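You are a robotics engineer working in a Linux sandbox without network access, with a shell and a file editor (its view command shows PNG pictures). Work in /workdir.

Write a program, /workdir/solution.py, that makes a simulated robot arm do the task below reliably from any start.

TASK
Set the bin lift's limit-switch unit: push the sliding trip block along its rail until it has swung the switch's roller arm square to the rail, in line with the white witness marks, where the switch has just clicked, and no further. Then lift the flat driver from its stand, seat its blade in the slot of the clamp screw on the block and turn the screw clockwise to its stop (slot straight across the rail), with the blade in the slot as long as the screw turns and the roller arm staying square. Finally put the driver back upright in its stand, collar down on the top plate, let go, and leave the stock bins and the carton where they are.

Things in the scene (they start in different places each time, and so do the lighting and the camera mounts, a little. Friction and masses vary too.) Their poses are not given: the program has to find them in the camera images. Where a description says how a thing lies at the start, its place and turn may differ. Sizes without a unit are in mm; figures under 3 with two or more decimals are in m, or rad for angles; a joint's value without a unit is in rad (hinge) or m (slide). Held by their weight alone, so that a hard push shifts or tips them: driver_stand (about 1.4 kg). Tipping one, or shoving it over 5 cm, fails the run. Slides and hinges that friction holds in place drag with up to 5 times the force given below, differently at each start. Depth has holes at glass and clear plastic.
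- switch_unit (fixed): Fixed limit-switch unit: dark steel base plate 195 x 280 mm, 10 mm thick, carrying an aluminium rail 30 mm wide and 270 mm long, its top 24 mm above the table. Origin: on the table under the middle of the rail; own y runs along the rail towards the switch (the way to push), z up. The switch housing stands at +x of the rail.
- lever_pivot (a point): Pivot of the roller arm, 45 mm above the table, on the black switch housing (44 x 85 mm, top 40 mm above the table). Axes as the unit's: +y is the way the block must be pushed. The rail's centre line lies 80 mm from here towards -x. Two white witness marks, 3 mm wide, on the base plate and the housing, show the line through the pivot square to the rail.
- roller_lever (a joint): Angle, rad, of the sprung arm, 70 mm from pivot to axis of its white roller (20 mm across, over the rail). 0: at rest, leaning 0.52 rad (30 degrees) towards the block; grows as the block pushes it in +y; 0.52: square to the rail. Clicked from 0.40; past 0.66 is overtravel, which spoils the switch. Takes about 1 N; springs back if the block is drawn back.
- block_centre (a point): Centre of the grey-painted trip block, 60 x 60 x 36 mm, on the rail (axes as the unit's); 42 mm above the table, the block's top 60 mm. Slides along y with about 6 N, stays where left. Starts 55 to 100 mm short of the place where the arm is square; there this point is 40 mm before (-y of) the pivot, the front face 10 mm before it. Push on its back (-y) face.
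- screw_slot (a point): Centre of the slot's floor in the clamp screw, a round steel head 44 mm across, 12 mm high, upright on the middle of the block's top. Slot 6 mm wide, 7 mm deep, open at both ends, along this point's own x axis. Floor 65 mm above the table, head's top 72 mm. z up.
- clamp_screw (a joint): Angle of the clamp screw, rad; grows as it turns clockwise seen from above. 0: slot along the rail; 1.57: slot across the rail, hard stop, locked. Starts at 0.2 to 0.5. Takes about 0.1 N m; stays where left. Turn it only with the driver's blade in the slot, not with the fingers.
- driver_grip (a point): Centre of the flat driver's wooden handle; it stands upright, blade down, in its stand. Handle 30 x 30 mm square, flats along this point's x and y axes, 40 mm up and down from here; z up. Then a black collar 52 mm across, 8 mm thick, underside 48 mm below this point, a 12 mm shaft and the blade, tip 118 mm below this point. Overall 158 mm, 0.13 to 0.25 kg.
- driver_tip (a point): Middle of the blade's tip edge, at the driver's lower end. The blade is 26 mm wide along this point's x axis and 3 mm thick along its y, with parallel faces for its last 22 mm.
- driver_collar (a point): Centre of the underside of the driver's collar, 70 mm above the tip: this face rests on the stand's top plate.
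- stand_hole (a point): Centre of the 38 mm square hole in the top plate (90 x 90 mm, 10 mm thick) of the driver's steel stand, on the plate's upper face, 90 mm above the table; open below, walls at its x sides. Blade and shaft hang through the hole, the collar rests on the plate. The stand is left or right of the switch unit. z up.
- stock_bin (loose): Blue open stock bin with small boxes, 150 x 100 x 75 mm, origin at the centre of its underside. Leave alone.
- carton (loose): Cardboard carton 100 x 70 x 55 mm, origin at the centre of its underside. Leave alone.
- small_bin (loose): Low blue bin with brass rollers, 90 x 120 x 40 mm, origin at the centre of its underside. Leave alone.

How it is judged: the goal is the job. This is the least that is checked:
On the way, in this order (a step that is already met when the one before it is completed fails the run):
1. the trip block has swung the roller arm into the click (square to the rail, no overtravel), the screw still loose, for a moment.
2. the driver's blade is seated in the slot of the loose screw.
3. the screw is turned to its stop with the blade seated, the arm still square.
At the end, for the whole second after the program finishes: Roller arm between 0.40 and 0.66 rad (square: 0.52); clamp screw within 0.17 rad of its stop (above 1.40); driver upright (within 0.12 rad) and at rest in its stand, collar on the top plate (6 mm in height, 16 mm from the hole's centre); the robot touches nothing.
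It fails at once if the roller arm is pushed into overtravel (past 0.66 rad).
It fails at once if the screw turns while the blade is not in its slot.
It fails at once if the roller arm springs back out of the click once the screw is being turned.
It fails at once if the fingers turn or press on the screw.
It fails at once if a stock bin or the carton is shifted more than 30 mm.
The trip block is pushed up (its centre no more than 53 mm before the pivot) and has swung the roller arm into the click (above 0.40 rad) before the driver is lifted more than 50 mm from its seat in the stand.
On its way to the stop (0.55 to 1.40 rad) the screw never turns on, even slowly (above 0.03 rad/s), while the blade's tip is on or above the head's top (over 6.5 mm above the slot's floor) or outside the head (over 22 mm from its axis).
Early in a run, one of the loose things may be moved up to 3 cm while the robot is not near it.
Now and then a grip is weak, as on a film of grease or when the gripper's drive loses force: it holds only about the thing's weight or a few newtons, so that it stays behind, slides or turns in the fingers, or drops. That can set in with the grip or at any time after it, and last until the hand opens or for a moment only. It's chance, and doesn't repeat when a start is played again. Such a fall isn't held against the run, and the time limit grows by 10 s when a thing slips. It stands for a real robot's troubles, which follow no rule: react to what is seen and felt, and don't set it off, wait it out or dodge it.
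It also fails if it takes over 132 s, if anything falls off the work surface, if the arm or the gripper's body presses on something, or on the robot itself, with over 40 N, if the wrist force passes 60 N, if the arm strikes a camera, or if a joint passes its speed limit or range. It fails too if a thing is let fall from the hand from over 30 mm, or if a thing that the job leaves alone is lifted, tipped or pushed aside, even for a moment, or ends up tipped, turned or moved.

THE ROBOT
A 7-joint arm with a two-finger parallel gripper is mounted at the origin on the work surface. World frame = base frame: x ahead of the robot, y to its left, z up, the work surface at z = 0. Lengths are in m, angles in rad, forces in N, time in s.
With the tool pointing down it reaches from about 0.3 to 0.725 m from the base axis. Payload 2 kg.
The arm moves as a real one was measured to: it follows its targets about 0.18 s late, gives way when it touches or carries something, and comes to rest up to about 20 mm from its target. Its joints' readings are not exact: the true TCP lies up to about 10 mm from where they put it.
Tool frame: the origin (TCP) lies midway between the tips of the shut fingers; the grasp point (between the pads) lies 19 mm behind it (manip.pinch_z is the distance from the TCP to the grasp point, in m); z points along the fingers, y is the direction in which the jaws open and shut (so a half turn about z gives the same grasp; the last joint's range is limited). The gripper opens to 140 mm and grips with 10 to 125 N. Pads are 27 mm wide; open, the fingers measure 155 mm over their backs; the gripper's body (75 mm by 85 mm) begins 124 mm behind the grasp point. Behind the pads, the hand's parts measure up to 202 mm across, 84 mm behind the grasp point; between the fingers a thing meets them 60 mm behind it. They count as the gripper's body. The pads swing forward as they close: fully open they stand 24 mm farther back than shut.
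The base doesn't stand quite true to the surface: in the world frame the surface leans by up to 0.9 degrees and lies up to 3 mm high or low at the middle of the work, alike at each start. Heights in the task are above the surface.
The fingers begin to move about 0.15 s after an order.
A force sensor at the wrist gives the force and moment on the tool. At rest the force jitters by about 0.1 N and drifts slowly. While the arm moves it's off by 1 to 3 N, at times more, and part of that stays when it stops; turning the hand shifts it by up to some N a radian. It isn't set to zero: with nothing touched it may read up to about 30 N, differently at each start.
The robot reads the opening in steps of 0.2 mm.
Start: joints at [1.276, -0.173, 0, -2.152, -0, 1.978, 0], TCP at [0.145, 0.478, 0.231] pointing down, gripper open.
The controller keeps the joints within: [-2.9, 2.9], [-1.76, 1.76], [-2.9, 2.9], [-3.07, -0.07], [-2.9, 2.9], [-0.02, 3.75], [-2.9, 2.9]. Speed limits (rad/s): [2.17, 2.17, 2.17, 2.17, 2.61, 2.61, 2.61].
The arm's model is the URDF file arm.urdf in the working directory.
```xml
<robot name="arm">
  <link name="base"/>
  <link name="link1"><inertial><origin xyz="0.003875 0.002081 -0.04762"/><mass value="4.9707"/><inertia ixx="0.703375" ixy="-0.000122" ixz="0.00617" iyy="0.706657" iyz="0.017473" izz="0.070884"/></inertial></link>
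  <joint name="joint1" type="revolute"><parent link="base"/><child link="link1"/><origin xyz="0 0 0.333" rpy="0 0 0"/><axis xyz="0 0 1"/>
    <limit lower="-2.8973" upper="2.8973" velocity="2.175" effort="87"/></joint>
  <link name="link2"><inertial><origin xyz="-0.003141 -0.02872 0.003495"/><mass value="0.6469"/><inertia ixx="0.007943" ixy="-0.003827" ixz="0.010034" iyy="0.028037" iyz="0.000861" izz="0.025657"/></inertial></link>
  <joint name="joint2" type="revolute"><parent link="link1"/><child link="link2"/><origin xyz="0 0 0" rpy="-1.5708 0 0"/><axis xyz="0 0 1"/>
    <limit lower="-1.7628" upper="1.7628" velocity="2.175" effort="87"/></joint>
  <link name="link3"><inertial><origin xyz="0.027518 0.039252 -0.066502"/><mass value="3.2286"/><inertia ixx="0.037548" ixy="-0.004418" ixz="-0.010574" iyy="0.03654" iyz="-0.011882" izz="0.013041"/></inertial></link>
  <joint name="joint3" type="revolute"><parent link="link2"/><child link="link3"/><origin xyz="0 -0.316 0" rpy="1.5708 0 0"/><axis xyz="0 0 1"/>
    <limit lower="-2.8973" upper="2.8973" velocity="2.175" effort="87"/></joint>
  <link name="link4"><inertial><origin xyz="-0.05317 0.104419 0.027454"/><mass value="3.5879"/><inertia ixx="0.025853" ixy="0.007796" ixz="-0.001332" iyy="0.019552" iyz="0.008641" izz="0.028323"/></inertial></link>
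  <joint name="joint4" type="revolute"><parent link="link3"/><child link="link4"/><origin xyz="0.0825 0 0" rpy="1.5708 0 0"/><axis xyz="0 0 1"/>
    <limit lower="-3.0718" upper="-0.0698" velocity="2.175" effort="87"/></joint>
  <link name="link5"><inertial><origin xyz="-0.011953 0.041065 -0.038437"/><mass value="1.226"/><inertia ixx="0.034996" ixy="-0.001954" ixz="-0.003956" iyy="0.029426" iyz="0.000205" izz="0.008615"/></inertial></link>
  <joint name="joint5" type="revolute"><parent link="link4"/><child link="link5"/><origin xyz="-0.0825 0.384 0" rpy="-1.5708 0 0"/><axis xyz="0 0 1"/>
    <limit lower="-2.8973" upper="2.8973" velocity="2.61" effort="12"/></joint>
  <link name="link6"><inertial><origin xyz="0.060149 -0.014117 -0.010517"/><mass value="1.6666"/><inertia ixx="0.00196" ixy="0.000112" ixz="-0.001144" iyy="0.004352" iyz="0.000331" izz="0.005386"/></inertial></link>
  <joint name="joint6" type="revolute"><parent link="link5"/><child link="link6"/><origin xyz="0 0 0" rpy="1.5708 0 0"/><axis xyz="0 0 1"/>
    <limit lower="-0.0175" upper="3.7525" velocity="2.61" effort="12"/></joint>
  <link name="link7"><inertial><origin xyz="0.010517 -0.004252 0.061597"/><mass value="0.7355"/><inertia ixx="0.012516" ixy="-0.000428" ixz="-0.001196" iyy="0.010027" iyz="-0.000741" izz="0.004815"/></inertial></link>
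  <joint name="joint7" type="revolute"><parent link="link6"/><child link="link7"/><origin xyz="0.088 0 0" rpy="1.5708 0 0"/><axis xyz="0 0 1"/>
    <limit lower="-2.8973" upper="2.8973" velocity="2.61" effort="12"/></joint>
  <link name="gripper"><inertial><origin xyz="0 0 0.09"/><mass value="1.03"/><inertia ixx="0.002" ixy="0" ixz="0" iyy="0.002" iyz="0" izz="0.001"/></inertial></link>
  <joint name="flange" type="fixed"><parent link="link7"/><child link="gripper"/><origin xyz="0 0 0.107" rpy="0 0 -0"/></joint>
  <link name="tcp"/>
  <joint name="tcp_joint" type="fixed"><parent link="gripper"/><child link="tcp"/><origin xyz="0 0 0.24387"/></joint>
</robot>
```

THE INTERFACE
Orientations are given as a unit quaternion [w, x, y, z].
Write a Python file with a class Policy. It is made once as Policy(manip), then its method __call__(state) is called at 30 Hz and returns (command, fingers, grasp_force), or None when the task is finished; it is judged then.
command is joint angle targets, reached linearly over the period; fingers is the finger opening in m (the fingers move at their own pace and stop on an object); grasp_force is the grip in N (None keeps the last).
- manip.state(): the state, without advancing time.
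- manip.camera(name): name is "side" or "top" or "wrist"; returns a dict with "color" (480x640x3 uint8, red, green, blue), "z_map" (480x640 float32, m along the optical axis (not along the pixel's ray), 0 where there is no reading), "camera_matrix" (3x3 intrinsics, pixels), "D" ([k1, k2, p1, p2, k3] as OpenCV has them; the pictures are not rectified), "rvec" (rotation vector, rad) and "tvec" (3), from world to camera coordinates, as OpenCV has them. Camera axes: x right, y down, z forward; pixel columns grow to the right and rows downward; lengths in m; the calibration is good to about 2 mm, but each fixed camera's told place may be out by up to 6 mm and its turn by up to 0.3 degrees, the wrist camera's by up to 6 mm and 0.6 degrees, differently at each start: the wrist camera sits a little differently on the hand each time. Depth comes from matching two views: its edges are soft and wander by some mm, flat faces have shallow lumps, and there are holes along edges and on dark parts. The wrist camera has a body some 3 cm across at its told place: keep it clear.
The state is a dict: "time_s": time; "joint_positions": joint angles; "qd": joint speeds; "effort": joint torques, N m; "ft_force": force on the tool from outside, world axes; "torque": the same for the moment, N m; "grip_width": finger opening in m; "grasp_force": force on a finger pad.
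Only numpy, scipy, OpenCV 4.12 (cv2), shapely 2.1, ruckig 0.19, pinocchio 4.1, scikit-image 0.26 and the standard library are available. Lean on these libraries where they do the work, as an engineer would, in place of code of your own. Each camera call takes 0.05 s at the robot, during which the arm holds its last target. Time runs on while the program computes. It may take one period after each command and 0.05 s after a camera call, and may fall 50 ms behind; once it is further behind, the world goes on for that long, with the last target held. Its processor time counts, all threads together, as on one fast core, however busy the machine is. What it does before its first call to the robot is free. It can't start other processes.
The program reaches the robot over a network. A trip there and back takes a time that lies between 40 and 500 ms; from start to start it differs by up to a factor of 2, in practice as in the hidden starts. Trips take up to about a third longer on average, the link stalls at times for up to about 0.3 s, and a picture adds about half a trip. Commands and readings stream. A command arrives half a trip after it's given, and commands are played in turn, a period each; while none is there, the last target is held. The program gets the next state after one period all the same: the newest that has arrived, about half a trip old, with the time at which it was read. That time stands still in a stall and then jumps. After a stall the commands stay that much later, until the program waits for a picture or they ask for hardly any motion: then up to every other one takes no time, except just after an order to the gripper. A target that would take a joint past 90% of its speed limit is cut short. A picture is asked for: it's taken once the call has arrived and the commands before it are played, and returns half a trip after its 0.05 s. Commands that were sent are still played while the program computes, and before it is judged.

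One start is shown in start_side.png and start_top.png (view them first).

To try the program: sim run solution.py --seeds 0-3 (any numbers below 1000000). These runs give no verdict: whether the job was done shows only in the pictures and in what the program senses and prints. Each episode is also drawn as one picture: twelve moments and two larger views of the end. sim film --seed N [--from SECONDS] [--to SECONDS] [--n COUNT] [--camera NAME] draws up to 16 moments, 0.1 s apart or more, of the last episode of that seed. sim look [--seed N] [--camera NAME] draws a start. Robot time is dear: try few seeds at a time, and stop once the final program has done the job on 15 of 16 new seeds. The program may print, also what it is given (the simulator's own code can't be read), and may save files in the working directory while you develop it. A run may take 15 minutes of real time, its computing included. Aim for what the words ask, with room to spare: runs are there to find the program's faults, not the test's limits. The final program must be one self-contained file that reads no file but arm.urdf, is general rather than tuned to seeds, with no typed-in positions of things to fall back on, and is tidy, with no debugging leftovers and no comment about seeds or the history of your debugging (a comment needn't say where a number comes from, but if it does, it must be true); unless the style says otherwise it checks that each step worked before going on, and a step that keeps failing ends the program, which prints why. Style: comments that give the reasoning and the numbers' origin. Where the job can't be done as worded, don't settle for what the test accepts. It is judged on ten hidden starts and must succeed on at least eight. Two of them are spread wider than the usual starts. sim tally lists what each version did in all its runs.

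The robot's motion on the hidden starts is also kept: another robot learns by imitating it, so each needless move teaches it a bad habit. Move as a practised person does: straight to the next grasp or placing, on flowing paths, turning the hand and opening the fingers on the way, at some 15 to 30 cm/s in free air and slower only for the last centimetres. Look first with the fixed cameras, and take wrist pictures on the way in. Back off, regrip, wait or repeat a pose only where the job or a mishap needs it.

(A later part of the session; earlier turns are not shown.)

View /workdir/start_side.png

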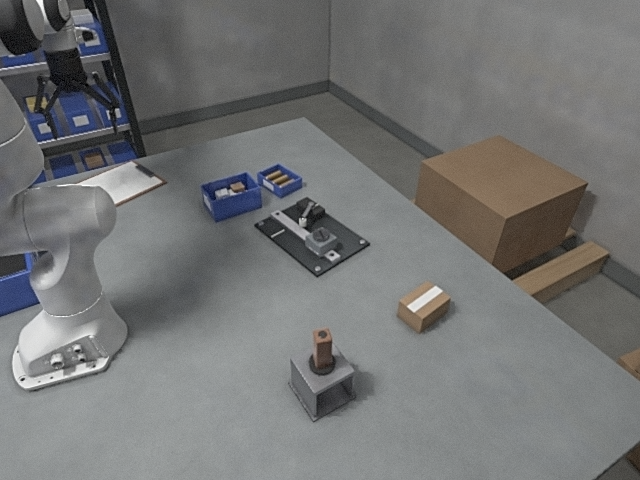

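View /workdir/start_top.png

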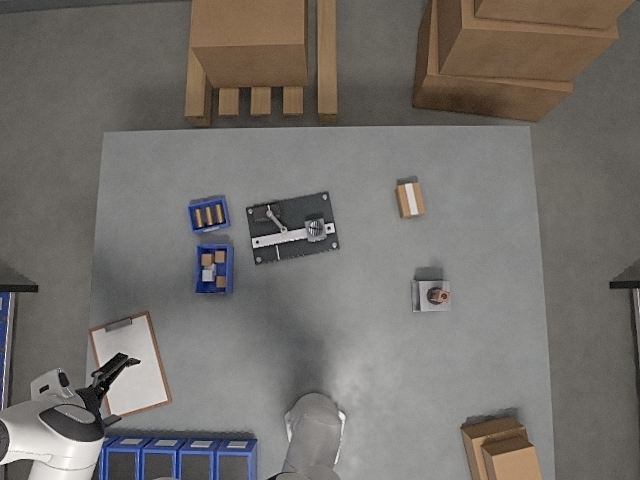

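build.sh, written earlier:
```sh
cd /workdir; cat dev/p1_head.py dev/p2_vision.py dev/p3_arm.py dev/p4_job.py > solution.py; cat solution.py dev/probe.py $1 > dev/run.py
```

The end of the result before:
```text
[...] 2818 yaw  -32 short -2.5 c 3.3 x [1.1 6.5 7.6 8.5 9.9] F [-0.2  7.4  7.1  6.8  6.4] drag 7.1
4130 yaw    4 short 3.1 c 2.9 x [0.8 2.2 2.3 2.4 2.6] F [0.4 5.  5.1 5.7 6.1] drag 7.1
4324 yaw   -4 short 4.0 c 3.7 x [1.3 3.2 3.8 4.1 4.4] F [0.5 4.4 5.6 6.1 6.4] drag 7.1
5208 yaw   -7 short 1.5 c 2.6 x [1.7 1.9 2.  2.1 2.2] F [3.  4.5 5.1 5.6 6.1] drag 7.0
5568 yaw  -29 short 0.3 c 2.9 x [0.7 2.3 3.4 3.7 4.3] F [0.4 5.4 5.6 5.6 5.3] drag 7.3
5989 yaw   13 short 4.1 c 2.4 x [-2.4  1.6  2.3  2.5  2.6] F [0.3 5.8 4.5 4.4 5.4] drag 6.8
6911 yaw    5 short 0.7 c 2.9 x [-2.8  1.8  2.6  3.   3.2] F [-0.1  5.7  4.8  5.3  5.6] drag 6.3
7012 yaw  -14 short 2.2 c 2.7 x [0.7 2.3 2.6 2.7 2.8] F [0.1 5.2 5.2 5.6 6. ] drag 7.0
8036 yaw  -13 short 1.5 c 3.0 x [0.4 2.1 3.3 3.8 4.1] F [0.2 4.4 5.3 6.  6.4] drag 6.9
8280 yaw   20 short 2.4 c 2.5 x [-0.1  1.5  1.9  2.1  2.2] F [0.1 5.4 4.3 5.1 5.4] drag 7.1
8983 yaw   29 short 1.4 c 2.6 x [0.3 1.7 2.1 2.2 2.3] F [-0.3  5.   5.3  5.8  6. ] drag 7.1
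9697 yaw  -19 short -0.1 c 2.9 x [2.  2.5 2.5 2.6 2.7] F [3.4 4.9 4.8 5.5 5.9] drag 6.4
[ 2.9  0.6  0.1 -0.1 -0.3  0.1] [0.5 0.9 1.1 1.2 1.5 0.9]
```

```bash
cd /workdir; python3 - <<'E'
import sys; sys.path.insert(0,'/workdir/dev'); from ed import edit
s=open('/workdir/dev/p4_job.py').read()
edit('p4_job.py',
s[s.index('    def run(self)'):s.index('    # ------------------------------------------------------------ sensing')],
'''    def run(self):
        self.survey()
        yield from self.set_block()
        in_stand = yield from self.look_into_stand(Leg(self.aim @ frame(12 * MM * X), 0.1, blend=8 * MM))
        # One round does it unless a grip gives. The stand is where the driver gets a fresh, straight grip.
        for _ in range(6):
            try:
                if in_stand:
                    yield from self.take_from_stand()
                    yield from self.lock_screw()
                else:
                    yield from self.take_fallen_driver()
                yield from self.put_in_stand()
                if in_stand and not self.locked:
                    self.choose_other_flats()
            except Dropped:
                self.in_hand, self.arm.load = None, np.zeros(3)
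            in_stand = length((self.aim - self.stand)[:2, 3]) < 0.1 and (yield from self.look_into_stand())
            if in_stand and self.locked:
                return
        raise Failure("the driver keeps slipping from the grip")

    def choose_other_flats(self):
        """The square handle doesn't show which way the blade stands: if it won't seat, it may be across the slot."""
        if self.other_flats:
            raise Failure("the blade does not go into the slot")
        self.seat, self.other_flats = self.seat @ frame(turn=np.pi / 2 * Z), True

''',
'        self.locked = False\n','        self.locked = self.other_flats = False\n',
'state["grasp_force"] < GRIP / 2','state["grasp_force"] < 0.75 * GRIP',
'self.delay = 0.0  #','self.delay = 0.8  #',
'''    def survey(self):''','''    def picture(self, name):
        """Take a picture, and learn the link's delay from the time that takes."""
        asked = self.state["time_s"]
        picture = self.manip.camera(name)
        self.state = self.manip.state()
        self.recent.extend([self.state] * self.recent.maxlen)
        if asked > 0:
            # A picture takes a trip and a half plus 0.05 s; the arm adds about 0.1 s to a trip. Stalls only lengthen it.
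            self.delay = np.clip((self.state["time_s"] - asked - 0.05) / 1.5 + 0.1, 0.15, self.delay)
        return View(name, picture)

    def survey(self):''',
'''top, side = (View(name, self.manip.camera(name)) for name in ("top", "side"))''','''top, side = self.picture("top"), self.picture("side")''',
'''        asked = self.state["time_s"]
        view = View("wrist", self.manip.camera("wrist"))
        self.state = self.manip.state()
        self.recent.extend([self.state] * self.recent.maxlen)
''','''        view = self.picture("wrist")
''',
'''            # A picture takes a trip and a half plus 0.05 s; the arm adds about 0.1 s to a trip.
            self.delay = (self.state["time_s"] - asked - 0.05) / 1.5 + 0.1
''','',
'View(name, self.manip.camera(name))','self.picture(name)',
'''                # After a first touch the arm flexes by another millimetre before the block moves.
                touching, face = True, np.clip(front + (MM if advances else 0), face - 5 * MM, face + 7 * MM)
''','''                touching, face = True, np.clip(front, face - 4 * MM, face + 4 * MM)
''',
'''            left = BLOCK_SET - self.unit.block - (front - face) - sum(advances[-unread:])
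            if left < 0:
                break
            speed = 0.5 * speed if stalled else min(0.004 + 3 * left, 0.07, speed + 0.3 * PERIOD)
''','''            short = BLOCK_SET - self.unit.block - (front - face)
            left = short - sum(advances[-unread:])
            if left < 0 and short < 1.5 * MM:
                break
            speed = 0.5 * speed if stalled or left < 0 else min(0.004 + 2.5 * left, 0.07, speed + 0.3 * PERIOD)
''',
'''        """Close the fingers on a driver at the given pose."""
''','''        """Close the fingers on a driver at the given pose."""
        yield from self.hold(1.0, until=lambda: self.recent[0]["grip_width"] > 38 * MM)  # they may only just have been opened
''',
'''        yield from self.hold(1.0, until=lambda: self.recent[0]["grip_width"] > 40 * MM)
''','',
'''"""Go above the stand; return the driver's pose if it stands there properly, else None."""''','''"""Go above the stand and see how the driver stands there; return whether it does so properly."""''',
s[s.index('        if driver is None:\n            return None\n        collar'):s.index('    def above_stand')],
'''        if driver is None:
            return False
        collar = transform(inverse(self.stand) @ driver, COLLAR_UNDER * Z)
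        # The text allows 6 mm in height, 16 mm across and 0.12 rad at the end.
        if abs(collar[2]) > 3 * MM or lean(driver) > 0.08 or (self.locked and length(collar[:2]) > 13 * MM):
            return False
        self.seat = frame(driver[:3, 3], heading(driver) * Z)
        return True

    def take_from_stand(self):
        for _ in range(4):
            grasp = self.grasp_for(self.seat)
            yield from self.move(Leg(at_height(grasp, self.aim[2, 3]), 0.1, blend=12 * MM), Leg(grasp, 0.15))
            yield from self.grip_and_lift(self.seat, wary=True)
            if not self.slipped:
                return
            yield from self.put_in_stand()
        raise Failure("the grip on the driver keeps giving way")

    def grip_and_lift(self, driver, wary):
        yield from self.grip(driver)
        yield from self.carry(Leg(shifted(self.aim, (OVER_UNIT - TIP - driver[2, 3]) * Z), 0.2), wary=wary)
        # A driver that has slid in the fingers could still be in the hole, and would drag the stand along.
        self.look_at_driver(allowed=7 * MM)

''',
s[s.index('    def put_in_stand'):s.index('        else:\n            raise Failure("the driver does not go into its stand")')],
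'''    def put_in_stand(self):
        """Lower the driver into the hole; the fingers open only once the collar is known to be on the plate."""
        for _ in range(4):
            if length((self.tip - self.stand)[:2, 3]) > 15 * MM or lean(self.tip) > 0.1:
                yield from self.bring_tip_to(self.above_stand(heading(self.seat)), OVER_STAND)
                self.stand = measure_stand(self.look_at_driver(), self.stand)
            self.seat = frame(self.stand[:3, 3] - COLLAR_UNDER * Z, heading(self.tip) * Z)
            down = self.seat @ inverse(self.in_hand)

            def landed():
                return self.hand[2, 3] < down[2, 3] + 2.5 * MM

            if landed():
                break
            # If the blade has landed on the plate the reference is below the hand: up first, then across.
            start = self.hand[2, 3] + (10 * MM if self.aim[2, 3] < self.hand[2, 3] - 5 * MM else 0)
            # The move ends 3 mm low, so that the collar is surely down.
            yield from self.carry(Leg(at_height(self.aim, start), 0.1), Leg(at_height(down, start), 0.05, blend=3 * MM),
                                  Leg(at_height(down, min(start, down[2, 3] + 6 * MM)), 0.12, blend=6 * MM),
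                                  Leg(shifted(down, -3 * MM * Z), 0.03))
            if (yield from self.hold(self.delay + 0.5, until=landed)):
                break
            self.stand = measure_stand(self.look_at_driver(free=False), self.stand)
''',
'''    def reach_for_fallen_driver(self):
        """Find the driver; return its pose and the legs that end with the fingers round its handle."""
''','''    def take_fallen_driver(self):
''',
'''        return driver, self.plan_regrasp(view, driver)
''','''        yield from self.move(*self.plan_regrasp(view, driver))
        yield from self.grip_and_lift(driver, wary=False)
''')
edit('p3_arm.py','''            progress = self.profile(length(shift), length(turn), leg.speed)
            pieces.append((begin, progress, shift, turn))
            begin += np.searchsorted(progress, 1 - (leg.blend + 1e-9) / max(length(shift), 0.05 * length(turn), 1e-6))
''','''            progress = self.profile(length(shift), length(turn), leg.speed)
            pieces.append((begin, progress, shift, turn))
            # For the blend, a turn counts by the way that a point 50 mm from its axis travels.
            begin += np.count_nonzero((1 - progress) * max(length(shift), 0.05 * length(turn)) > leg.blend + 1e-5)
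''')
E
sh dev/build.sh; cat dev/p4_job.py; python3 -m pyflakes solution.py 2>&1 | head
```

```bash
cd /workdir; sim run dev/run.py --seeds 40-47 | python3 dev/sum.py
```

```text

# ---------------------------------------------------------------- the job

DOWN = frame(turn=np.pi * X)  # turns an upright frame into that of a hand pointing down
OPEN = 75 * MM  # 22 mm of room on either side of the handle
GRIP = 80.0  # the 1.1 N m put on the screw's stop prises 27 mm pads apart with 41 N
DRIVER_WEIGHT = 1.9  # the middle of the text's 0.13 to 0.25 kg
CRUISE = 0.215  # fingertip height that clears the tallest thing, the standing driver (178 mm)
# Heights of the blade's tip: on the ways to the screw and to the stand, and for the last look at the slot.
OVER_UNIT, OVER_STAND, HOVER = HEAD_TOP + 45 * MM, STAND_TOP + 40 * MM, HEAD_TOP + 10 * MM
BLADE_PLAY = 0.116  # turn of a centred 26 x 3 mm blade until it meets the walls of a 6 mm slot


class Dropped(Exception):
    """The driver is no longer in the hand."""


class Policy:
    def __init__(self, manip):
        self.manip, self.arm = manip, Arm()
        self.state, self.recent = None, deque(maxlen=5)
        self.fingers = 0.0  # shut, to push the block with
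        self.delay = 0.8  # from giving a command to reading its effect
        self.told_mount = self.mount = None  # the wrist camera in the hand's frame: as told, and as calibrated
        self.tilts = []  # the hand's axes and apparent tilt in the pictures that calibrate that mount
        self.first_view = self.home = None  # the top picture and the hand's pose at the start
        self.unit = self.stand = None
        self.seat = None  # the driver's pose in its stand
        self.locked = self.other_flats = False
        self.in_hand = None  # the driver in the hand's frame, while it is held
        self.slipped = False  # whether the present grip has been seen or felt to give
        self.job = self.run()

    def __call__(self, state):
        self.state = state
        self.recent.append(state)
        if self.in_hand is not None and state["grasp_force"] < 0.75 * GRIP:
            self.slipped = True
        try:
            next(self.job)
        except StopIteration:
            return None
        except Failure as failure:
            print(f"Stopped: {failure}.")
            return None
        return self.arm.target, self.fingers, GRIP

    def run(self):
        self.survey()
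        yield from self.set_block()
        in_stand = yield from self.look_into_stand(Leg(self.aim @ frame(12 * MM * X), 0.1, blend=8 * MM))
        # One round does it unless a grip gives. The stand is where the driver gets a fresh, straight grip.
        for _ in range(6):
            try:
                if in_stand:
                    yield from self.take_from_stand()
                    yield from self.lock_screw()
                else:
                    yield from self.take_fallen_driver()
                yield from self.put_in_stand()
                if in_stand and not self.locked:
                    self.choose_other_flats()
            except Dropped:
                self.in_hand, self.arm.load = None, np.zeros(3)
            in_stand = length((self.aim - self.stand)[:2, 3]) < 0.1 and (yield from self.look_into_stand())
            if in_stand and self.locked:
                return
        raise Failure("the driver keeps slipping from the grip")

    def choose_other_flats(self):
        """The square handle doesn't show which way the blade stands: if it won't seat, it may be across the slot."""
        if self.other_flats:
            raise Failure("the blade does not go into the slot")
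        self.seat, self.other_flats = self.seat @ frame(turn=np.pi / 2 * Z), True

    # ------------------------------------------------------------ sensing and moving

    @property
    def joints(self):
        return np.array(self.state["joint_positions"])

    @property
    def hand(self):
        return self.arm.pose(self.joints)

    @property
    def aim(self):
        return self.arm.pose(self.arm.reference)

    def felt(self, name):
        return np.mean([state[name] for state in self.recent], axis=0)

    def picture(self, name):
        """Take a picture, and learn the link's delay from the time that takes."""
        asked = self.state["time_s"]
        picture = self.manip.camera(name)
        self.state = self.manip.state()
        self.recent.extend([self.state] * self.recent.maxlen)
        if asked > 0:
            # A picture takes a trip and a half plus 0.05 s; the arm adds about 0.1 s to a trip. Stalls only lengthen it.
            self.delay = np.clip((self.state["time_s"] - asked - 0.05) / 1.5 + 0.1, 0.15, self.delay)
        return View(name, picture)

    def survey(self):
        """Find the table, the unit and the stand with the fixed cameras."""
        self.arm.reference = self.arm.target = self.joints
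        top, side = self.picture("top"), self.picture("side")
        tilts = []
        for view in (top, side):
            levelling = view.levelling(0.5 * X)
            view.pose = levelling @ view.pose
            tilts.append(pin.log3(levelling[:3, :3]))
        self.arm.base = frame(0.5 * X, np.mean(tilts, axis=0)) @ frame(-0.5 * X)
        pose = find_unit(top)
        self.unit, self.stand = Unit(pose, block_from_depth(top, pose), None), find_stand(top, side)
        self.first_view, self.home, self.seat = top, self.hand, self.stand @ frame(-COLLAR_UNDER * Z)

    def look(self, free=True, calibrate=False):
        """A wrist picture in the table's frame. It also shows the hand's true tilt and height.

        free: nothing is being pressed on, so the next move may start from where the arm has come to rest.
        """
        view = self.picture("wrist")
        told = inverse(self.arm.nominal(self.joints)) @ view.pose
        if self.mount is None:
            self.told_mount = view.pose = told
            self.mount = shifted(told, -finger_offset(view))
        earlier = told @ inverse(self.told_mount)  # the picture is a little older than the state
        view.pose = self.hand @ earlier @ self.mount
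        view.pose = view.levelling(self.hand[:3, 3]) @ view.pose
        self.arm.trim(self.joints, view.pose @ inverse(earlier @ self.mount))
        if calibrate and len(self.tilts) < 2:
            self.calibrate_tilt()
            self.arm.trim(self.joints, view.pose @ inverse(earlier @ self.mount))
        if free:
            self.arm.restart(self.joints)
        return view

    def calibrate_tilt(self):
        """Tell the camera's tilt on the hand, worth up to 1.7 mm at the blade, from the hand's own tilt.

        The first turns with the hand, the second doesn't; and between the pictures before the push and
        before the seating the hand has made nearly half a turn, with the arm in much the same posture.
        """
        axes = frame(turn=-self.joints[0] * Z) @ self.hand
        self.tilts.append(np.c_[axes[:2, :2], self.arm.twist[:2]])
        if len(self.tilts) == 2:
            change = self.tilts[1] - self.tilts[0]
            if length(change[:, 0]) > 0.5:
                self.mount = frame(turn=[*np.linalg.solve(change[:, :2], change[:, 2]), 0]) @ self.mount

    def move(self, *legs, until=None):
        """Follow the legs; return whether `until` cut the move short."""
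        path = self.arm.plan(legs, self.arm.reference)
        if not self.arm.feasible(path, legs[-1].pose):
            raise Failure("a pose that the job needs is out of the arm's range")
        for joints in path:
            if until and until():
                yield from self.brake()
                return True
            self.arm.follow(joints)
            yield
        yield from self.hold(3 * PERIOD)
        return False

    def brake(self):
        rate = self.arm.rate
        for share in np.linspace(1, 0, 2 + round(abs(rate).max() / (4 * PERIOD)))[1:]:  # at 4 rad/s^2
            self.arm.follow(self.arm.reference + share * rate * PERIOD)
            yield

    def hold(self, seconds, until=None):
        for _ in range(round(seconds / PERIOD)):
            if until and until():
                return True
            self.arm.follow(self.arm.reference)
            yield
        return False

    # ------------------------------------------------------------ the block

    def set_block(self):
        """Push the block with the side of the shut fingers, the camera leading so that it sees the roller arm."""
        def behind(height):
            # Half a pad (13.5 mm) and a gap of 12 mm behind the block.
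            return self.unit.pose @ frame((0, self.unit.block - BLOCK_HALF - 25.5 * MM, height), -np.pi / 2 * Z) @ DOWN

        yield from self.move(Leg(behind(CRUISE), blend=0.12), Leg(behind(0.15), 0.15))
        self.unit = measure_unit(self.look(calibrate=True), self.unit.pose)
        pose, unloaded = self.unit.pose, self.felt("ft_force")
        yield from self.move(Leg(behind(40 * MM), 0.2))  # midway between the rail and the block's top
        for _ in range(5):
            yield from self.push(unloaded)
            view = self.look(free=False)
            self.unit = measure_unit(view, self.unit.pose)
            if self.unit.block > BLOCK_SET - 2.5 * MM:  # 0.035 rad at the roller arm, under a third of what is allowed
                break
        else:
            raise Failure("the trip block does not slide up to the switch")
        self.check_lever(view)
        self.unit = self.unit._replace(pose=pose)  # under load the arm flexes by more than its readings show
        pushing = self.arm.load
        for share in np.linspace(1, 0, 3 + round(length(pushing) / 3))[1:]:
            self.arm.load = share * pushing
            yield from self.hold(PERIOD)

    def finger_front(self):
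        """How far along the rail the leading side of the fingers is, where it meets the block."""
        side = np.array([(-13.5, 0, 0), (-13.5, 0, -20)]) * MM
        return transform(inverse(self.unit.pose) @ self.hand, side)[:, 1].max()

    def push(self, unloaded):
        """Push the block on by as much as it was last seen to be short, counted from where it is felt.

        The arm gives way by centimetres under the block's drag, so each advance goes first into making
        up for the force felt and only then into moving the reference; that keeps the hand upright.
        Advances whose effect cannot have been read yet count as made, so the delay causes no overshoot.
        """
        along, face = self.unit.pose[:3, 1], self.unit.block - BLOCK_HALF
        advances, unread = [], round((self.delay + 0.12) / PERIOD)
        speed, touching, read_at = 0.0, False, None
        for _ in range(round(12 / PERIOD)):
            drag = (unloaded - self.felt("ft_force")) @ along
            if drag > 45:  # the text allows for 30 N of drag, and 60 N at the wrist
                raise Failure("the trip block is jammed")
            front = self.finger_front()
            if not touching and (unloaded - self.state["ft_force"]) @ along > 4:  # over the sensor's error, under the least drag
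                touching, face = True, np.clip(front, face - 4 * MM, face + 4 * MM)
            stalled, read_at = self.state["time_s"] == read_at, self.state["time_s"]
            unread += stalled
            short = BLOCK_SET - self.unit.block - (front - face)
            left = short - sum(advances[-unread:])
            if left < 0 and short < 1.5 * MM:
                break
            speed = 0.5 * speed if stalled or left < 0 else min(0.004 + 2.5 * left, 0.07, speed + 0.3 * PERIOD)
            advances.append(speed * PERIOD)
            give = self.arm.compliance(along)
            taken_up = np.clip((0.95 * drag - self.arm.load @ along) * give * touching, 0, 0.9 * advances[-1])
            self.arm.load = self.arm.load + along * taken_up / give
            self.arm.follow(self.arm.solve(shifted(self.aim, (advances[-1] - taken_up) * along), self.arm.reference))
            yield
        yield from self.hold(2 * PERIOD)

    def check_lever(self, view):
        """The roller arm must be in the click (0.40 to 0.66 rad); where the hand hides it, the block's place tells."""
        angle = measure_lever(view, self.unit)
        if not 0.40 < angle < 0.66:
            raise Failure(f"the roller arm stands at {angle:.2f} rad, not square")

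    # ------------------------------------------------------------ taking and returning the driver

    def grasp_for(self, driver, pitch=0.0):
        """The hand with its pads on the middle of the handle's y flats, which centres the blade across its thickness."""
        return driver @ frame(turn=pitch * Y) @ frame(-self.manip.pinch_z * Z) @ DOWN

    def holding_tip_at(self, tip):
        """The hand's pose that puts the blade's tip at a pose."""
        return tip @ frame(-TIP * Z) @ inverse(self.in_hand)

    @property
    def tip(self):
        return self.hand @ self.in_hand @ frame(TIP * Z)

    def hand_empty(self):
        return self.state["grip_width"] < 20 * MM

    def grip(self, driver):
        """Close the fingers on a driver at the given pose."""
        yield from self.hold(1.0, until=lambda: self.recent[0]["grip_width"] > 38 * MM)  # they may only just have been opened
        self.fingers = 0.0
        yield from self.hold(2.0, until=lambda: self.recent[0]["grip_width"] < 33 * MM or self.state["grasp_force"] > 0.9 * GRIP)
        if self.hand_empty():
            raise Dropped
        self.in_hand, self.slipped = inverse(self.hand) @ driver, False
        self.in_hand[1, 3] = 0  # the jaws have centred it

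    def let_go(self, opening):
        self.fingers, self.in_hand, self.arm.load = opening, None, np.zeros(3)
        yield from self.hold(0.25)  # the fingers start 0.15 s late

    def carry(self, *legs, wary=False):
        """Move with the driver. Stop, and return True, if it runs into something or, when wary, if the grip gives."""
        self.arm.load, sound = DRIVER_WEIGHT * Z, not self.slipped
        # The force is compared with that of a moment before, because turning the hand shifts the sensor's zero.
        forces = deque(maxlen=20)

        def trouble():
            forces.append(self.felt("ft_force")[2])
            return self.hand_empty() or forces[-1] - forces[0] > 8 or (wary and sound and self.slipped)

        stopped = yield from self.move(*legs, until=trouble)
        if self.hand_empty():
            raise Dropped
        return stopped

    def legs_over(self, tip, height, start, in_hand):
        """Legs that raise the blade's tip to a height, take it across, and lower it to a pose."""
        end = tip @ frame(-TIP * Z) @ inverse(in_hand)
        rise, fall = height - TIP - (start @ in_hand)[2, 3], height - tip[2, 3]
        return [Leg(shifted(start, rise * Z), 0.2, blend=0.7 * abs(rise)),
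                Leg(shifted(end, fall * Z), blend=fall), Leg(end, 0.08)]

    def bring_tip_to(self, tip, height):
        for _ in range(4):
            if not (yield from self.carry(*self.legs_over(tip, height, self.hand, self.in_hand), wary=True)):
                return
            self.look_at_driver(free=False)  # the tip may hang lower now
< truncated lines 308-328 >
...ove the bins and the unit, across to a pose."""
        height = max(pose[2, 3], CRUISE)
        return [Leg(at_height(start, height), blend=height - 0.09), Leg(at_height(pose, height))]

    def open_when_clear(self):
        if self.aim[2, 3] > 0.13:
            self.fingers = OPEN

    def look_into_stand(self, *first_legs):
        """Go above the stand and see how the driver stands there; return whether it does so properly."""
        self.seat = frame(self.seat[:3, 3], nearest(heading(self.seat), bearing(self.seat), np.pi) * Z)
        start = first_legs[-1].pose if first_legs else self.aim
        legs = self.over_to(self.grasp_for(self.seat), start)
        if length((start - self.seat)[:2, 3]) < 0.1:  # the fingers may still be round the handle: straight up
            legs[0] = legs[0]._replace(speed=0.2, blend=30 * MM)
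        yield from self.move(*first_legs, *legs, until=self.open_when_clear)
        view = self.look()
        self.stand = measure_stand(view, self.stand)
        driver = standing_driver(view, frame(self.stand[:3, 3] - COLLAR_UNDER * Z, heading(self.seat) * Z))
        if driver is None:
            return False
        collar = transform(inverse(self.stand) @ driver, COLLAR_UNDER * Z)
        # The text allows 6 mm in height, 16 mm across and 0.12 rad at the end.
        if abs(collar[2]) > 3 * MM or lean(driver) > 0.08 or (self.locked and length(collar[:2]) > 13 * MM):
            return False
        self.seat = frame(driver[:3, 3], heading(driver) * Z)
        return True

    def take_from_stand(self):
        for _ in range(4):
            grasp = self.grasp_for(self.seat)
            yield from self.move(Leg(at_height(grasp, self.aim[2, 3]), 0.1, blend=12 * MM), Leg(grasp, 0.15))
            yield from self.grip_and_lift(self.seat, wary=True)
            if not self.slipped:
                return
            yield from self.put_in_stand()
        raise Failure("the grip on the driver keeps giving way")

    def grip_and_lift(self, driver, wary):
        yield from self.grip(driver)
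        yield from self.carry(Leg(shifted(self.aim, (OVER_UNIT - TIP - driver[2, 3]) * Z), 0.2), wary=wary)
        # A driver that has slid in the fingers could still be in the hole, and would drag the stand along.
        self.look_at_driver(allowed=7 * MM)

    def above_stand(self, yaw):
        return frame((*self.stand[:2, 3], OVER_STAND), yaw * Z)

    def put_in_stand(self):
        """Lower the driver into the hole; the fingers open only once the collar is known to be on the plate."""
        for _ in range(4):
            if length((self.tip - self.stand)[:2, 3]) > 15 * MM or lean(self.tip) > 0.1:
                yield from self.bring_tip_to(self.above_stand(heading(self.seat)), OVER_STAND)
                self.stand = measure_stand(self.look_at_driver(), self.stand)
            self.seat = frame(self.stand[:3, 3] - COLLAR_UNDER * Z, heading(self.tip) * Z)
            down = self.seat @ inverse(self.in_hand)

            def landed():
                return self.hand[2, 3] < down[2, 3] + 2.5 * MM

            if landed():
                break
            # If the blade has landed on the plate the reference is below the hand: up first, then across.
            start = self.hand[2, 3] + (10 * MM if self.aim[2, 3] < self.hand[2, 3] - 5 * MM else 0)
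            # The move ends 3 mm low, so that the collar is surely down.
            yield from self.carry(Leg(at_height(self.aim, start), 0.1), Leg(at_height(down, start), 0.05, blend=3 * MM),
                                  Leg(at_height(down, min(start, down[2, 3] + 6 * MM)), 0.12, blend=6 * MM),
                                  Leg(shifted(down, -3 * MM * Z), 0.03))
            if (yield from self.hold(self.delay + 0.5, until=landed)):
                break
            self.stand = measure_stand(self.look_at_driver(free=False), self.stand)
        else:
            raise Failure("the driver does not go into its stand")
        yield from self.let_go(OPEN)
        if lean(self.aim @ DOWN) > 0.1:  # a slanted hand leaves along its fingers
            yield from self.move(Leg(self.aim @ frame(-60 * MM * Z), 0.2))

    # ------------------------------------------------------------ the screw

    def slot(self):
        """The slot's pose, the way round that keeps the hand's last joint near the middle of its range."""
        slot = slot_pose(self.unit)
        at_stop = heading(self.unit.pose)
        return slot @ frame(turn=(nearest(at_stop, bearing(slot) - 0.3, np.pi) - at_stop) * Z)

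    def lock_screw(self):
        """Seat the blade, turn, lift it out. After each of these a picture decides what comes next."""
        yield from self.bring_tip_to(at_height(self.slot(), HOVER), OVER_UNIT)
        # Should the blade land on the head, try to either side, in steps well within the 3 mm of room.
        offsets, across = iter(np.array([0, 1.5, -1.5, 3, -3]) * MM), 0.0
        pressing = stop_felt = False
        for _ in range(16):
            view = self.look_at_driver(free=not pressing, calibrate=not pressing)
            self.unit = measure_unit(view, self.unit.pose)
            self.check_lever(view)
            self.locked = stop_felt and self.unit.screw > SCREW_STOP - 0.1
            tip = (inverse(self.slot()) @ self.tip)[:3, 3]
            seated = (abs(tip) < (9 * MM, 4.5 * MM, 2.5 * MM)).all()
            if seated and self.slipped:
                yield from self.regrip_in_slot()
                pressing = True
            elif seated:
                stop_felt = self.locked or (yield from self.turn_screw())
                pressing = self.slipped
                if not self.slipped:
                    yield from self.carry(Leg(at_height(self.aim, self.hand[2, 3] + HOVER - SLOT_FLOOR), 0.06))
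            elif self.locked and not self.slipped:
                break
            else:
                across = next(offsets, None) if pressing else across
                if across is None:
                    break
                yield from self.seat_blade(across)
                pressing = True
        else:
            raise Failure("the screw does not turn to its stop")
        # The blade passes the hole at any turn; along the stand's x it stands as it should.
        self.seat = frame(self.seat[:3, 3], nearest(heading(self.stand), heading(self.tip), np.pi) * Z)

    def seat_blade(self, across):
        slot = self.slot() @ frame(across * Y)
        seated, sideways = self.holding_tip_at(slot), slot[:3, 1]
        ready = shifted(seated, (HEAD_TOP - SLOT_FLOOR + 5 * MM) * Z)
        clear = [Leg(at_height(self.aim, ready[2, 3] + 2 * MM), 0.06)] if self.aim[2, 3] < ready[2, 3] else []
        yield from self.carry(*clear, Leg(ready, 0.03))
        # Friction can leave the tip a millimetre off. Sink on while the readings catch up, and correct by them.
        for _ in range(3):
            yield from self.carry(Leg(shifted(self.aim, -0.8 * MM * Z), 0.01))
            yield from self.hold(self.delay - 0.45)
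            off = (self.tip - slot)[:3, 3] @ sideways
            corrected = shifted(self.aim, -off * sideways)
            if abs(off) < 0.8 * MM:
                break
            yield from self.carry(Leg(corrected, 0.02))
        yield from self.carry(Leg(corrected, 0.02, blend=np.inf), Leg(at_height(corrected, seated[2, 3] - MM), 0.025))
        yield from self.bear_down()

    def bear_down(self):
        """Keep the blade on the slot's floor with 3 N. Aiming lower instead would also push it sideways."""
        self.arm.load = -3 * Z
        yield from self.hold(3 * PERIOD)

    def turn_screw(self):
        """Turn clockwise until the stop is felt, then ease off to free the blade; return whether it was felt.

        The last joint alone turns: the blade is on its axis, so nothing pushes the block along the rail.
        """
        def grip_gives():
            self.slipped = self.slipped or self.state["grip_width"] > 32 * MM
            return self.slipped

        def turn(step):
            self.arm.follow(self.arm.reference + step * np.eye(7)[6])

        to_stop = SCREW_STOP - self.unit.screw + nearest(heading(self.tip) - heading(self.slot()), 0, np.pi)
        expected = self.joints[6] + to_stop + BLADE_PLAY
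        idle, drags, rate, stop = self.felt("torque")[2], [], 0.0, None
        while stop is None and not grip_gives() and self.arm.reference[6] < expected + 0.3:
            torque = self.state["torque"][2] - idle
            if self.joints[6] < expected - 0.05:
                drags.append(torque)
            # The text's drag is at most 0.5 N m. At the stop the torque climbs well above the drag felt so far.
            if torque > 1.5 or (self.joints[6] > expected - 0.05 and torque > np.median(drags[-10:] or [0.5]) + 0.15):
                stop = self.joints[6]
            # Brisk at first, then so slow that the delay adds little wind-up at the stop.
            left = max(expected + 0.02 - self.arm.reference[6], 0)
            rate = min(rate + 2.5 * PERIOD, 0.9, np.sqrt(0.09 ** 2 + 2 * 1.5 * left))
            turn(rate * PERIOD)
            yield
        # Back to where the blade is clear of both walls, or to where the grip began to give.
        free = self.joints[6] if stop is None else stop - BLADE_PLAY - 0.02
        yield from self.brake()
        back = free - self.arm.reference[6]
        for step in np.diff(self.arm.profile(0, abs(back), 0.15)):
            turn(step * back)
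            yield
        return stop is not None

    def regrip_in_slot(self):
        """Take a fresh grip while the slot holds the driver up; the barely opened fingers keep it from toppling."""
        driver = frame(self.tip[:3, 3] - TIP * Z, heading(self.slot()) * Z)
        yield from self.move(Leg(at_height(self.aim, self.hand[2, 3]), 0.05))
        yield from self.let_go(44 * MM)
        yield from self.move(Leg(self.grasp_for(driver), 0.08))
        yield from self.grip(driver)
        yield from self.bear_down()
        self.look_at_driver(free=False, allowed=6 * MM)

    # ------------------------------------------------------------ after a drop

    def take_fallen_driver(self):
        def above(place):
            return frame((*place[:2], 0.28), np.arctan2(place[1], place[0]) * Z) @ DOWN

        def search(name):
            view = self.look() if name == "wrist" else self.picture(name)
            if name != "wrist":
                view.pose = view.levelling(0.5 * X) @ view.pose
            return fallen_driver(view, self.first_view)

        yield from self.move(Leg(at_height(self.aim, 0.28)), until=self.open_when_clear)
        for name in ("wrist", "side", "top"):
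            if name == "top":  # the arm is out of its way in the start pose
                yield from self.move(Leg(at_height(self.home, 0.28)))
            driver = search(name)
            if driver is not None:
                break
        else:
            raise Failure("the driver fell and no camera sees it")
        # 40 mm beyond it, the camera has the whole driver in view, clear of the fingers.
        place = driver[:3, 3] * min(1 + 40 * MM / length(driver[:2, 3]), 0.68 / length(driver[:2, 3]))
        yield from self.move(Leg(above(place)))
        view = self.look()
        driver = fallen_driver(view, self.first_view)
        if driver is None:
            raise Failure("the fallen driver is not in the wrist picture")
        yield from self.move(*self.plan_regrasp(view, driver))
        yield from self.grip_and_lift(driver, wary=False)

    def clear_grasps(self, view, driver):
        """Grasps and finger openings with which the hand touches nothing else, the most comfortable first.

        On a lying driver the hand slants, to share the quarter turn between picking up and putting down.
        """
        points = view.points()
        handle = (abs(view.points(driver)) < np.array([HANDLE_HALF, HANDLE_HALF, HANDLE_TOP]) + 6 * MM).all(1)
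        others = points[~handle & (points[:, 2] > 4 * MM) & (points[:, 2] < 0.2) & (length(points - driver[:3, 3], axis=1) < 0.3)][::3]
        options = []
        for quarter, pitch in product(range(4), np.radians([0, 25, -25, 45, -45, 60, -60, 75, -75])):
            rolled = driver @ frame(turn=quarter * np.pi / 2 * Z)
            slant = lean(self.grasp_for(rolled, pitch) @ DOWN)
            if slant > 1.0:
                continue
            for along, back, opening in product((0, -15, 15), (0, 6, 12), (56, 42)):
                # With a negative pitch the blade points to the camera's side, where it can be seen.
                cost = slant ** 2 + pitch ** 2 + 0.3 * (pitch > 0) + 0.02 * (abs(along) + back - opening)
                options.append((cost, self.grasp_for(rolled @ frame(along * MM * Z), pitch) @ frame(-back * MM * Z), opening))
        for _, grasp, opening in sorted(options, key=lambda option: option[0]):
            # The hand as boxes (centre, half sizes), after the text's measures: fingers, links, body, camera.
            boxes = np.array([[(0, 0, -33), (15, opening / 2 + 9, 33)], [(0, 0, -105), (22, 80, 40)],
                              [(0, 0, -215), (45, 50, 75)], [self.mount[:3, 3] / MM, (25, 25, 25)]]) * MM
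            if (transform(grasp, boxes[:, 0])[:, 2] - boxes[:, 1] @ abs(grasp[2, :3])).min() > MM:
                seen = transform(inverse(grasp), others)
                if (abs(seen[seen[:, 2] < 0] - boxes[:, :1]) < boxes[:, 1:]).all(2).sum() < 3:
                    yield grasp, opening * MM

    def plan_regrasp(self, view, driver):
        """Legs to a clear grasp that the arm can reach, and from which it can stand the driver in its stand."""
        for grasp, opening in islice(self.clear_grasps(view, driver), 40):
            ready = grasp @ frame(-70 * MM * Z)
            legs = [Leg(at_height(ready, max(ready[2, 3], 0.25)), blend=20 * MM), Leg(ready, 0.2, blend=10 * MM), Leg(grasp, 0.08)]
            path = self.arm.plan(legs, self.arm.reference)
            if not self.arm.feasible(path, grasp):
                continue
            in_hand, ways = inverse(grasp) @ driver, []
            for yaw in heading(self.stand) + np.arange(8) * np.pi / 4:
                onward = self.legs_over(self.above_stand(yaw), OVER_STAND, grasp, in_hand)
                down = shifted(onward[-1].pose, (STAND_TOP - COLLAR_UNDER - OVER_STAND + TIP) * Z)
                way = self.arm.plan(onward + [Leg(down)], path[-1])
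                # With its sixth joint near pi the wrist is straight, and small corrections would spin it.
                if self.arm.feasible(way, down, margin=0.2) and way[-20:, 5].max() < 2.8:
                    ways.append((abs(np.diff(way, axis=0)).sum() + abs(way[-1, [4, 6]]).sum(), yaw))
            if ways:
                self.seat, self.fingers = frame(self.seat[:3, 3], min(ways)[1] * Z), 56 * MM
                return legs
        raise Failure("the fallen driver lies where the hand cannot take it")
```

```text
seed 40: ran (43.08 s, 0.83 s of it while the program computed) ["{'wrist_N': 8.35, 'joint_speed': 0.58}"] ['tag 0200 delay 0.46']
    looks 5.8:set_ 10.8:set_ 14.9:look 17.8:grip 22.6:grip 25.9:lock 29.1:lock 34.2:lock 37.5:put_ 41.5:look
    lever ['0.500'] ['0.500 m1.00'] screw ['0.307'] ['1.560'] minmatch 0.88 tips ['-2.02 3.53 15.87', ' 0.04 -0.37 0.56', ' 0.55 -1.12 18.33']
    standing ['[-1.04 -1.72 0.46] [ -0.18 -0.13 -11.2 ] m0.86', '[-2.07 -0.99 0.49] [-0.18 -0.12 5.05] m0.92'] unit ['[494.58 -41.72 0. ] [ 0. -0. -36.12]']
seed 41: ran (36.39 s, 0.8 s of it while the program computed) ["{'wrist_N': 10.43, 'joint_speed': 0.63}"] ['tag 7824 delay 0.36']
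    looks 4.8:set_ 9.6:set_ 13.1:look 17.0:grip 20.1:lock 23.1:lock 28.0:lock 31.1:put_ 34.9:look
    lever ['0.514'] ['0.513 m1.00'] screw ['0.450'] ['1.575'] minmatch 0.90 tips ['-3.29 2.64 15.21', ' 0.38 -1.05 0.43', ' 1.21 -0.39 18.24']
    standing ['[0.98 0.42 0.79] [-0.17 -0.22 17.88] m0.90', '[-0.89 -1.18 0.48] [-0. -0.33 -2.12] m0.84'] unit ['[471.58 28.76 0. ] [0. 0. 8.65]']
seed 42: ran (38.63 s, 0.74 s of it while the program computed) ["{'wrist_N': 10.45, 'joint_speed': 0.41}"] ['tag 2535 delay 0.41']
    looks 5.5:set_ 10.9:set_ 14.9:look 18.6:grip 21.7:lock 24.8:lock 30.0:lock 33.2:put_ 37.1:look
    lever ['0.510'] ['0.511 m1.00'] screw ['0.336'] ['1.568'] minmatch 0.87 tips ['-1.3 2.18 16.29', ' 0.25 -1.1 0.8 ', ' 1.58 -0.59 19.39']
    standing ['[ 1.52 -0.25 0.73] [0.08 0.04 3.02] m0.91', '[ 0.4 -2.03 0.63] [ 0.11 0.04 -2.43] m0.86'] unit ['[550.46 -72.86 0. ] [ 0. -0. -16.27]']
seed 43: ran (37.86 s, 0.76 s of it while the program computed) ["{'wrist_N': 9.27, 'joint_speed': 0.62}"] ['tag 7185 delay 0.37']
    looks 5.5:set_ 10.7:set_ 14.3:look 18.1:grip 21.5:lock 24.4:lock 29.4:lock 32.5:put_ 36.4:look
    lever ['0.511'] ['0.509 m1.00'] screw ['0.238'] ['1.545'] minmatch 0.84 tips ['-0.78 2.91 14.5 ', ' 0.6 -0.75 0.06', ' 0.23 -0.04 17.92']
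    standing ['[0.13 0.1 0.31] [-0.07 -0.63 -8.92] m0.85', '[ 1.37 -1.19 0.24] [-0.11 -0.6 -1.82] m0.93'] unit ['[ 559.86 -118.29 0. ] [ 0. -0. -2.75]']
seed 44: ran (38.21 s, 0.78 s of it while the program computed) ["{'wrist_N': 8.99, 'joint_speed': 0.57}"] ['tag 3247 delay 0.33']
    looks 5.3:set_ 10.0:set_ 14.1:look 17.8:grip 21.6:lock 24.7:lock 29.3:lock 32.9:put_ 36.7:look
    lever ['0.504'] ['0.501 m0.91'] screw ['0.492'] ['1.565'] minmatch 0.89 tips ['-2.94 2.68 16.18', ' 1.05 -0.41 0.24', ' 0.15 1.27 18.56']
    standing ['[2.39 0.96 0.17] [-0.13 -0.07 15.02] m0.88', '[ 1.15 -0.9 0.28] [-0.11 -0.18 2.49] m0.92'] unit ['[457.01 -97.22 0. ] [ 0. 0. 32.66]']
seed 45: ran (38.96 s, 0.64 s of it while the program computed) ["{'wrist_N': 10.93, 'joint_speed': 0.56}"] ['tag 1258 delay 0.43']
    looks 5.1:set_ 10.3:set_ 13.9:look 17.7:grip 21.3:lock 24.4:lock 29.9:lock 33.5:put_ 37.4:look
    lever ['0.508'] ['0.508 m1.00'] screw ['0.313'] ['1.556'] minmatch 0.83 tips ['-1.59 3.44 16.18', '-0.65 -0.38 -0.01', ' 2.01 -1.52 18.59']
    standing ['[0.74 2.23 0.1 ] [-0.18 -0.32 15.22] m0.89', '[ 0.08 -1.04 0.25] [-0.13 -0.34 -1.3 ] m0.91'] unit ['[548.76 105. 0. ] [ 0. 0. 17.72]']
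seed 46: ran (37.3 s, 0.7 s of it while the program computed) ["{'wrist_N': 8.83, 'joint_speed': 0.58}"] ['tag 3410 delay 0.32']
    looks 4.9:set_ 9.5:set_ 13.3:look 17.1:grip 20.1:lock 24.0:lock 29.1:lock 32.1:put_ 35.8:look
    lever ['0.493'] ['0.492 m1.00'] screw ['0.346'] ['1.537'] minmatch 0.80 tips ['-1.69 2.41 15.56', ' 0.84 -0.67 -0.33', ' 0.86 0.01 17.4 ']
    standing ['[-0.08 0.75 -0.19] [ 0.24 -1.05 -19.9 ] m0.86', '[ 0.37 -2.56 -0.3 ] [-0.14 -0.94 0.17] m0.86'] unit ['[568.12 30.38 0. ] [ 0. -0. -10.61]']
seed 47: ran (37.2 s, 0.7 s of it while the program computed) ["{'wrist_N': 8.01, 'joint_speed': 0.63}"] ['tag 1170 delay 0.42']
    looks 5.1:set_ 9.9:set_ 13.6:look 17.4:grip 20.4:lock 23.4:lock 28.8:lock 31.8:put_ 35.7:look
    lever ['0.498'] ['0.499 m0.97'] screw ['0.484'] ['1.564'] minmatch 0.89 tips ['-2.91 1.34 14.03', ' 0.93 -0.38 0.11', ' 0.86 0.35 17.78']
    standing ['[2.11 0.59 0.18] [-0.03 -0.2 -8.37] m0.89', '[ 1.65 -0.9 0.16] [-0.03 -0.28 -3.46] m0.90'] unit ['[543.76 36.81 0. ] [0. 0. 4.5]']
```

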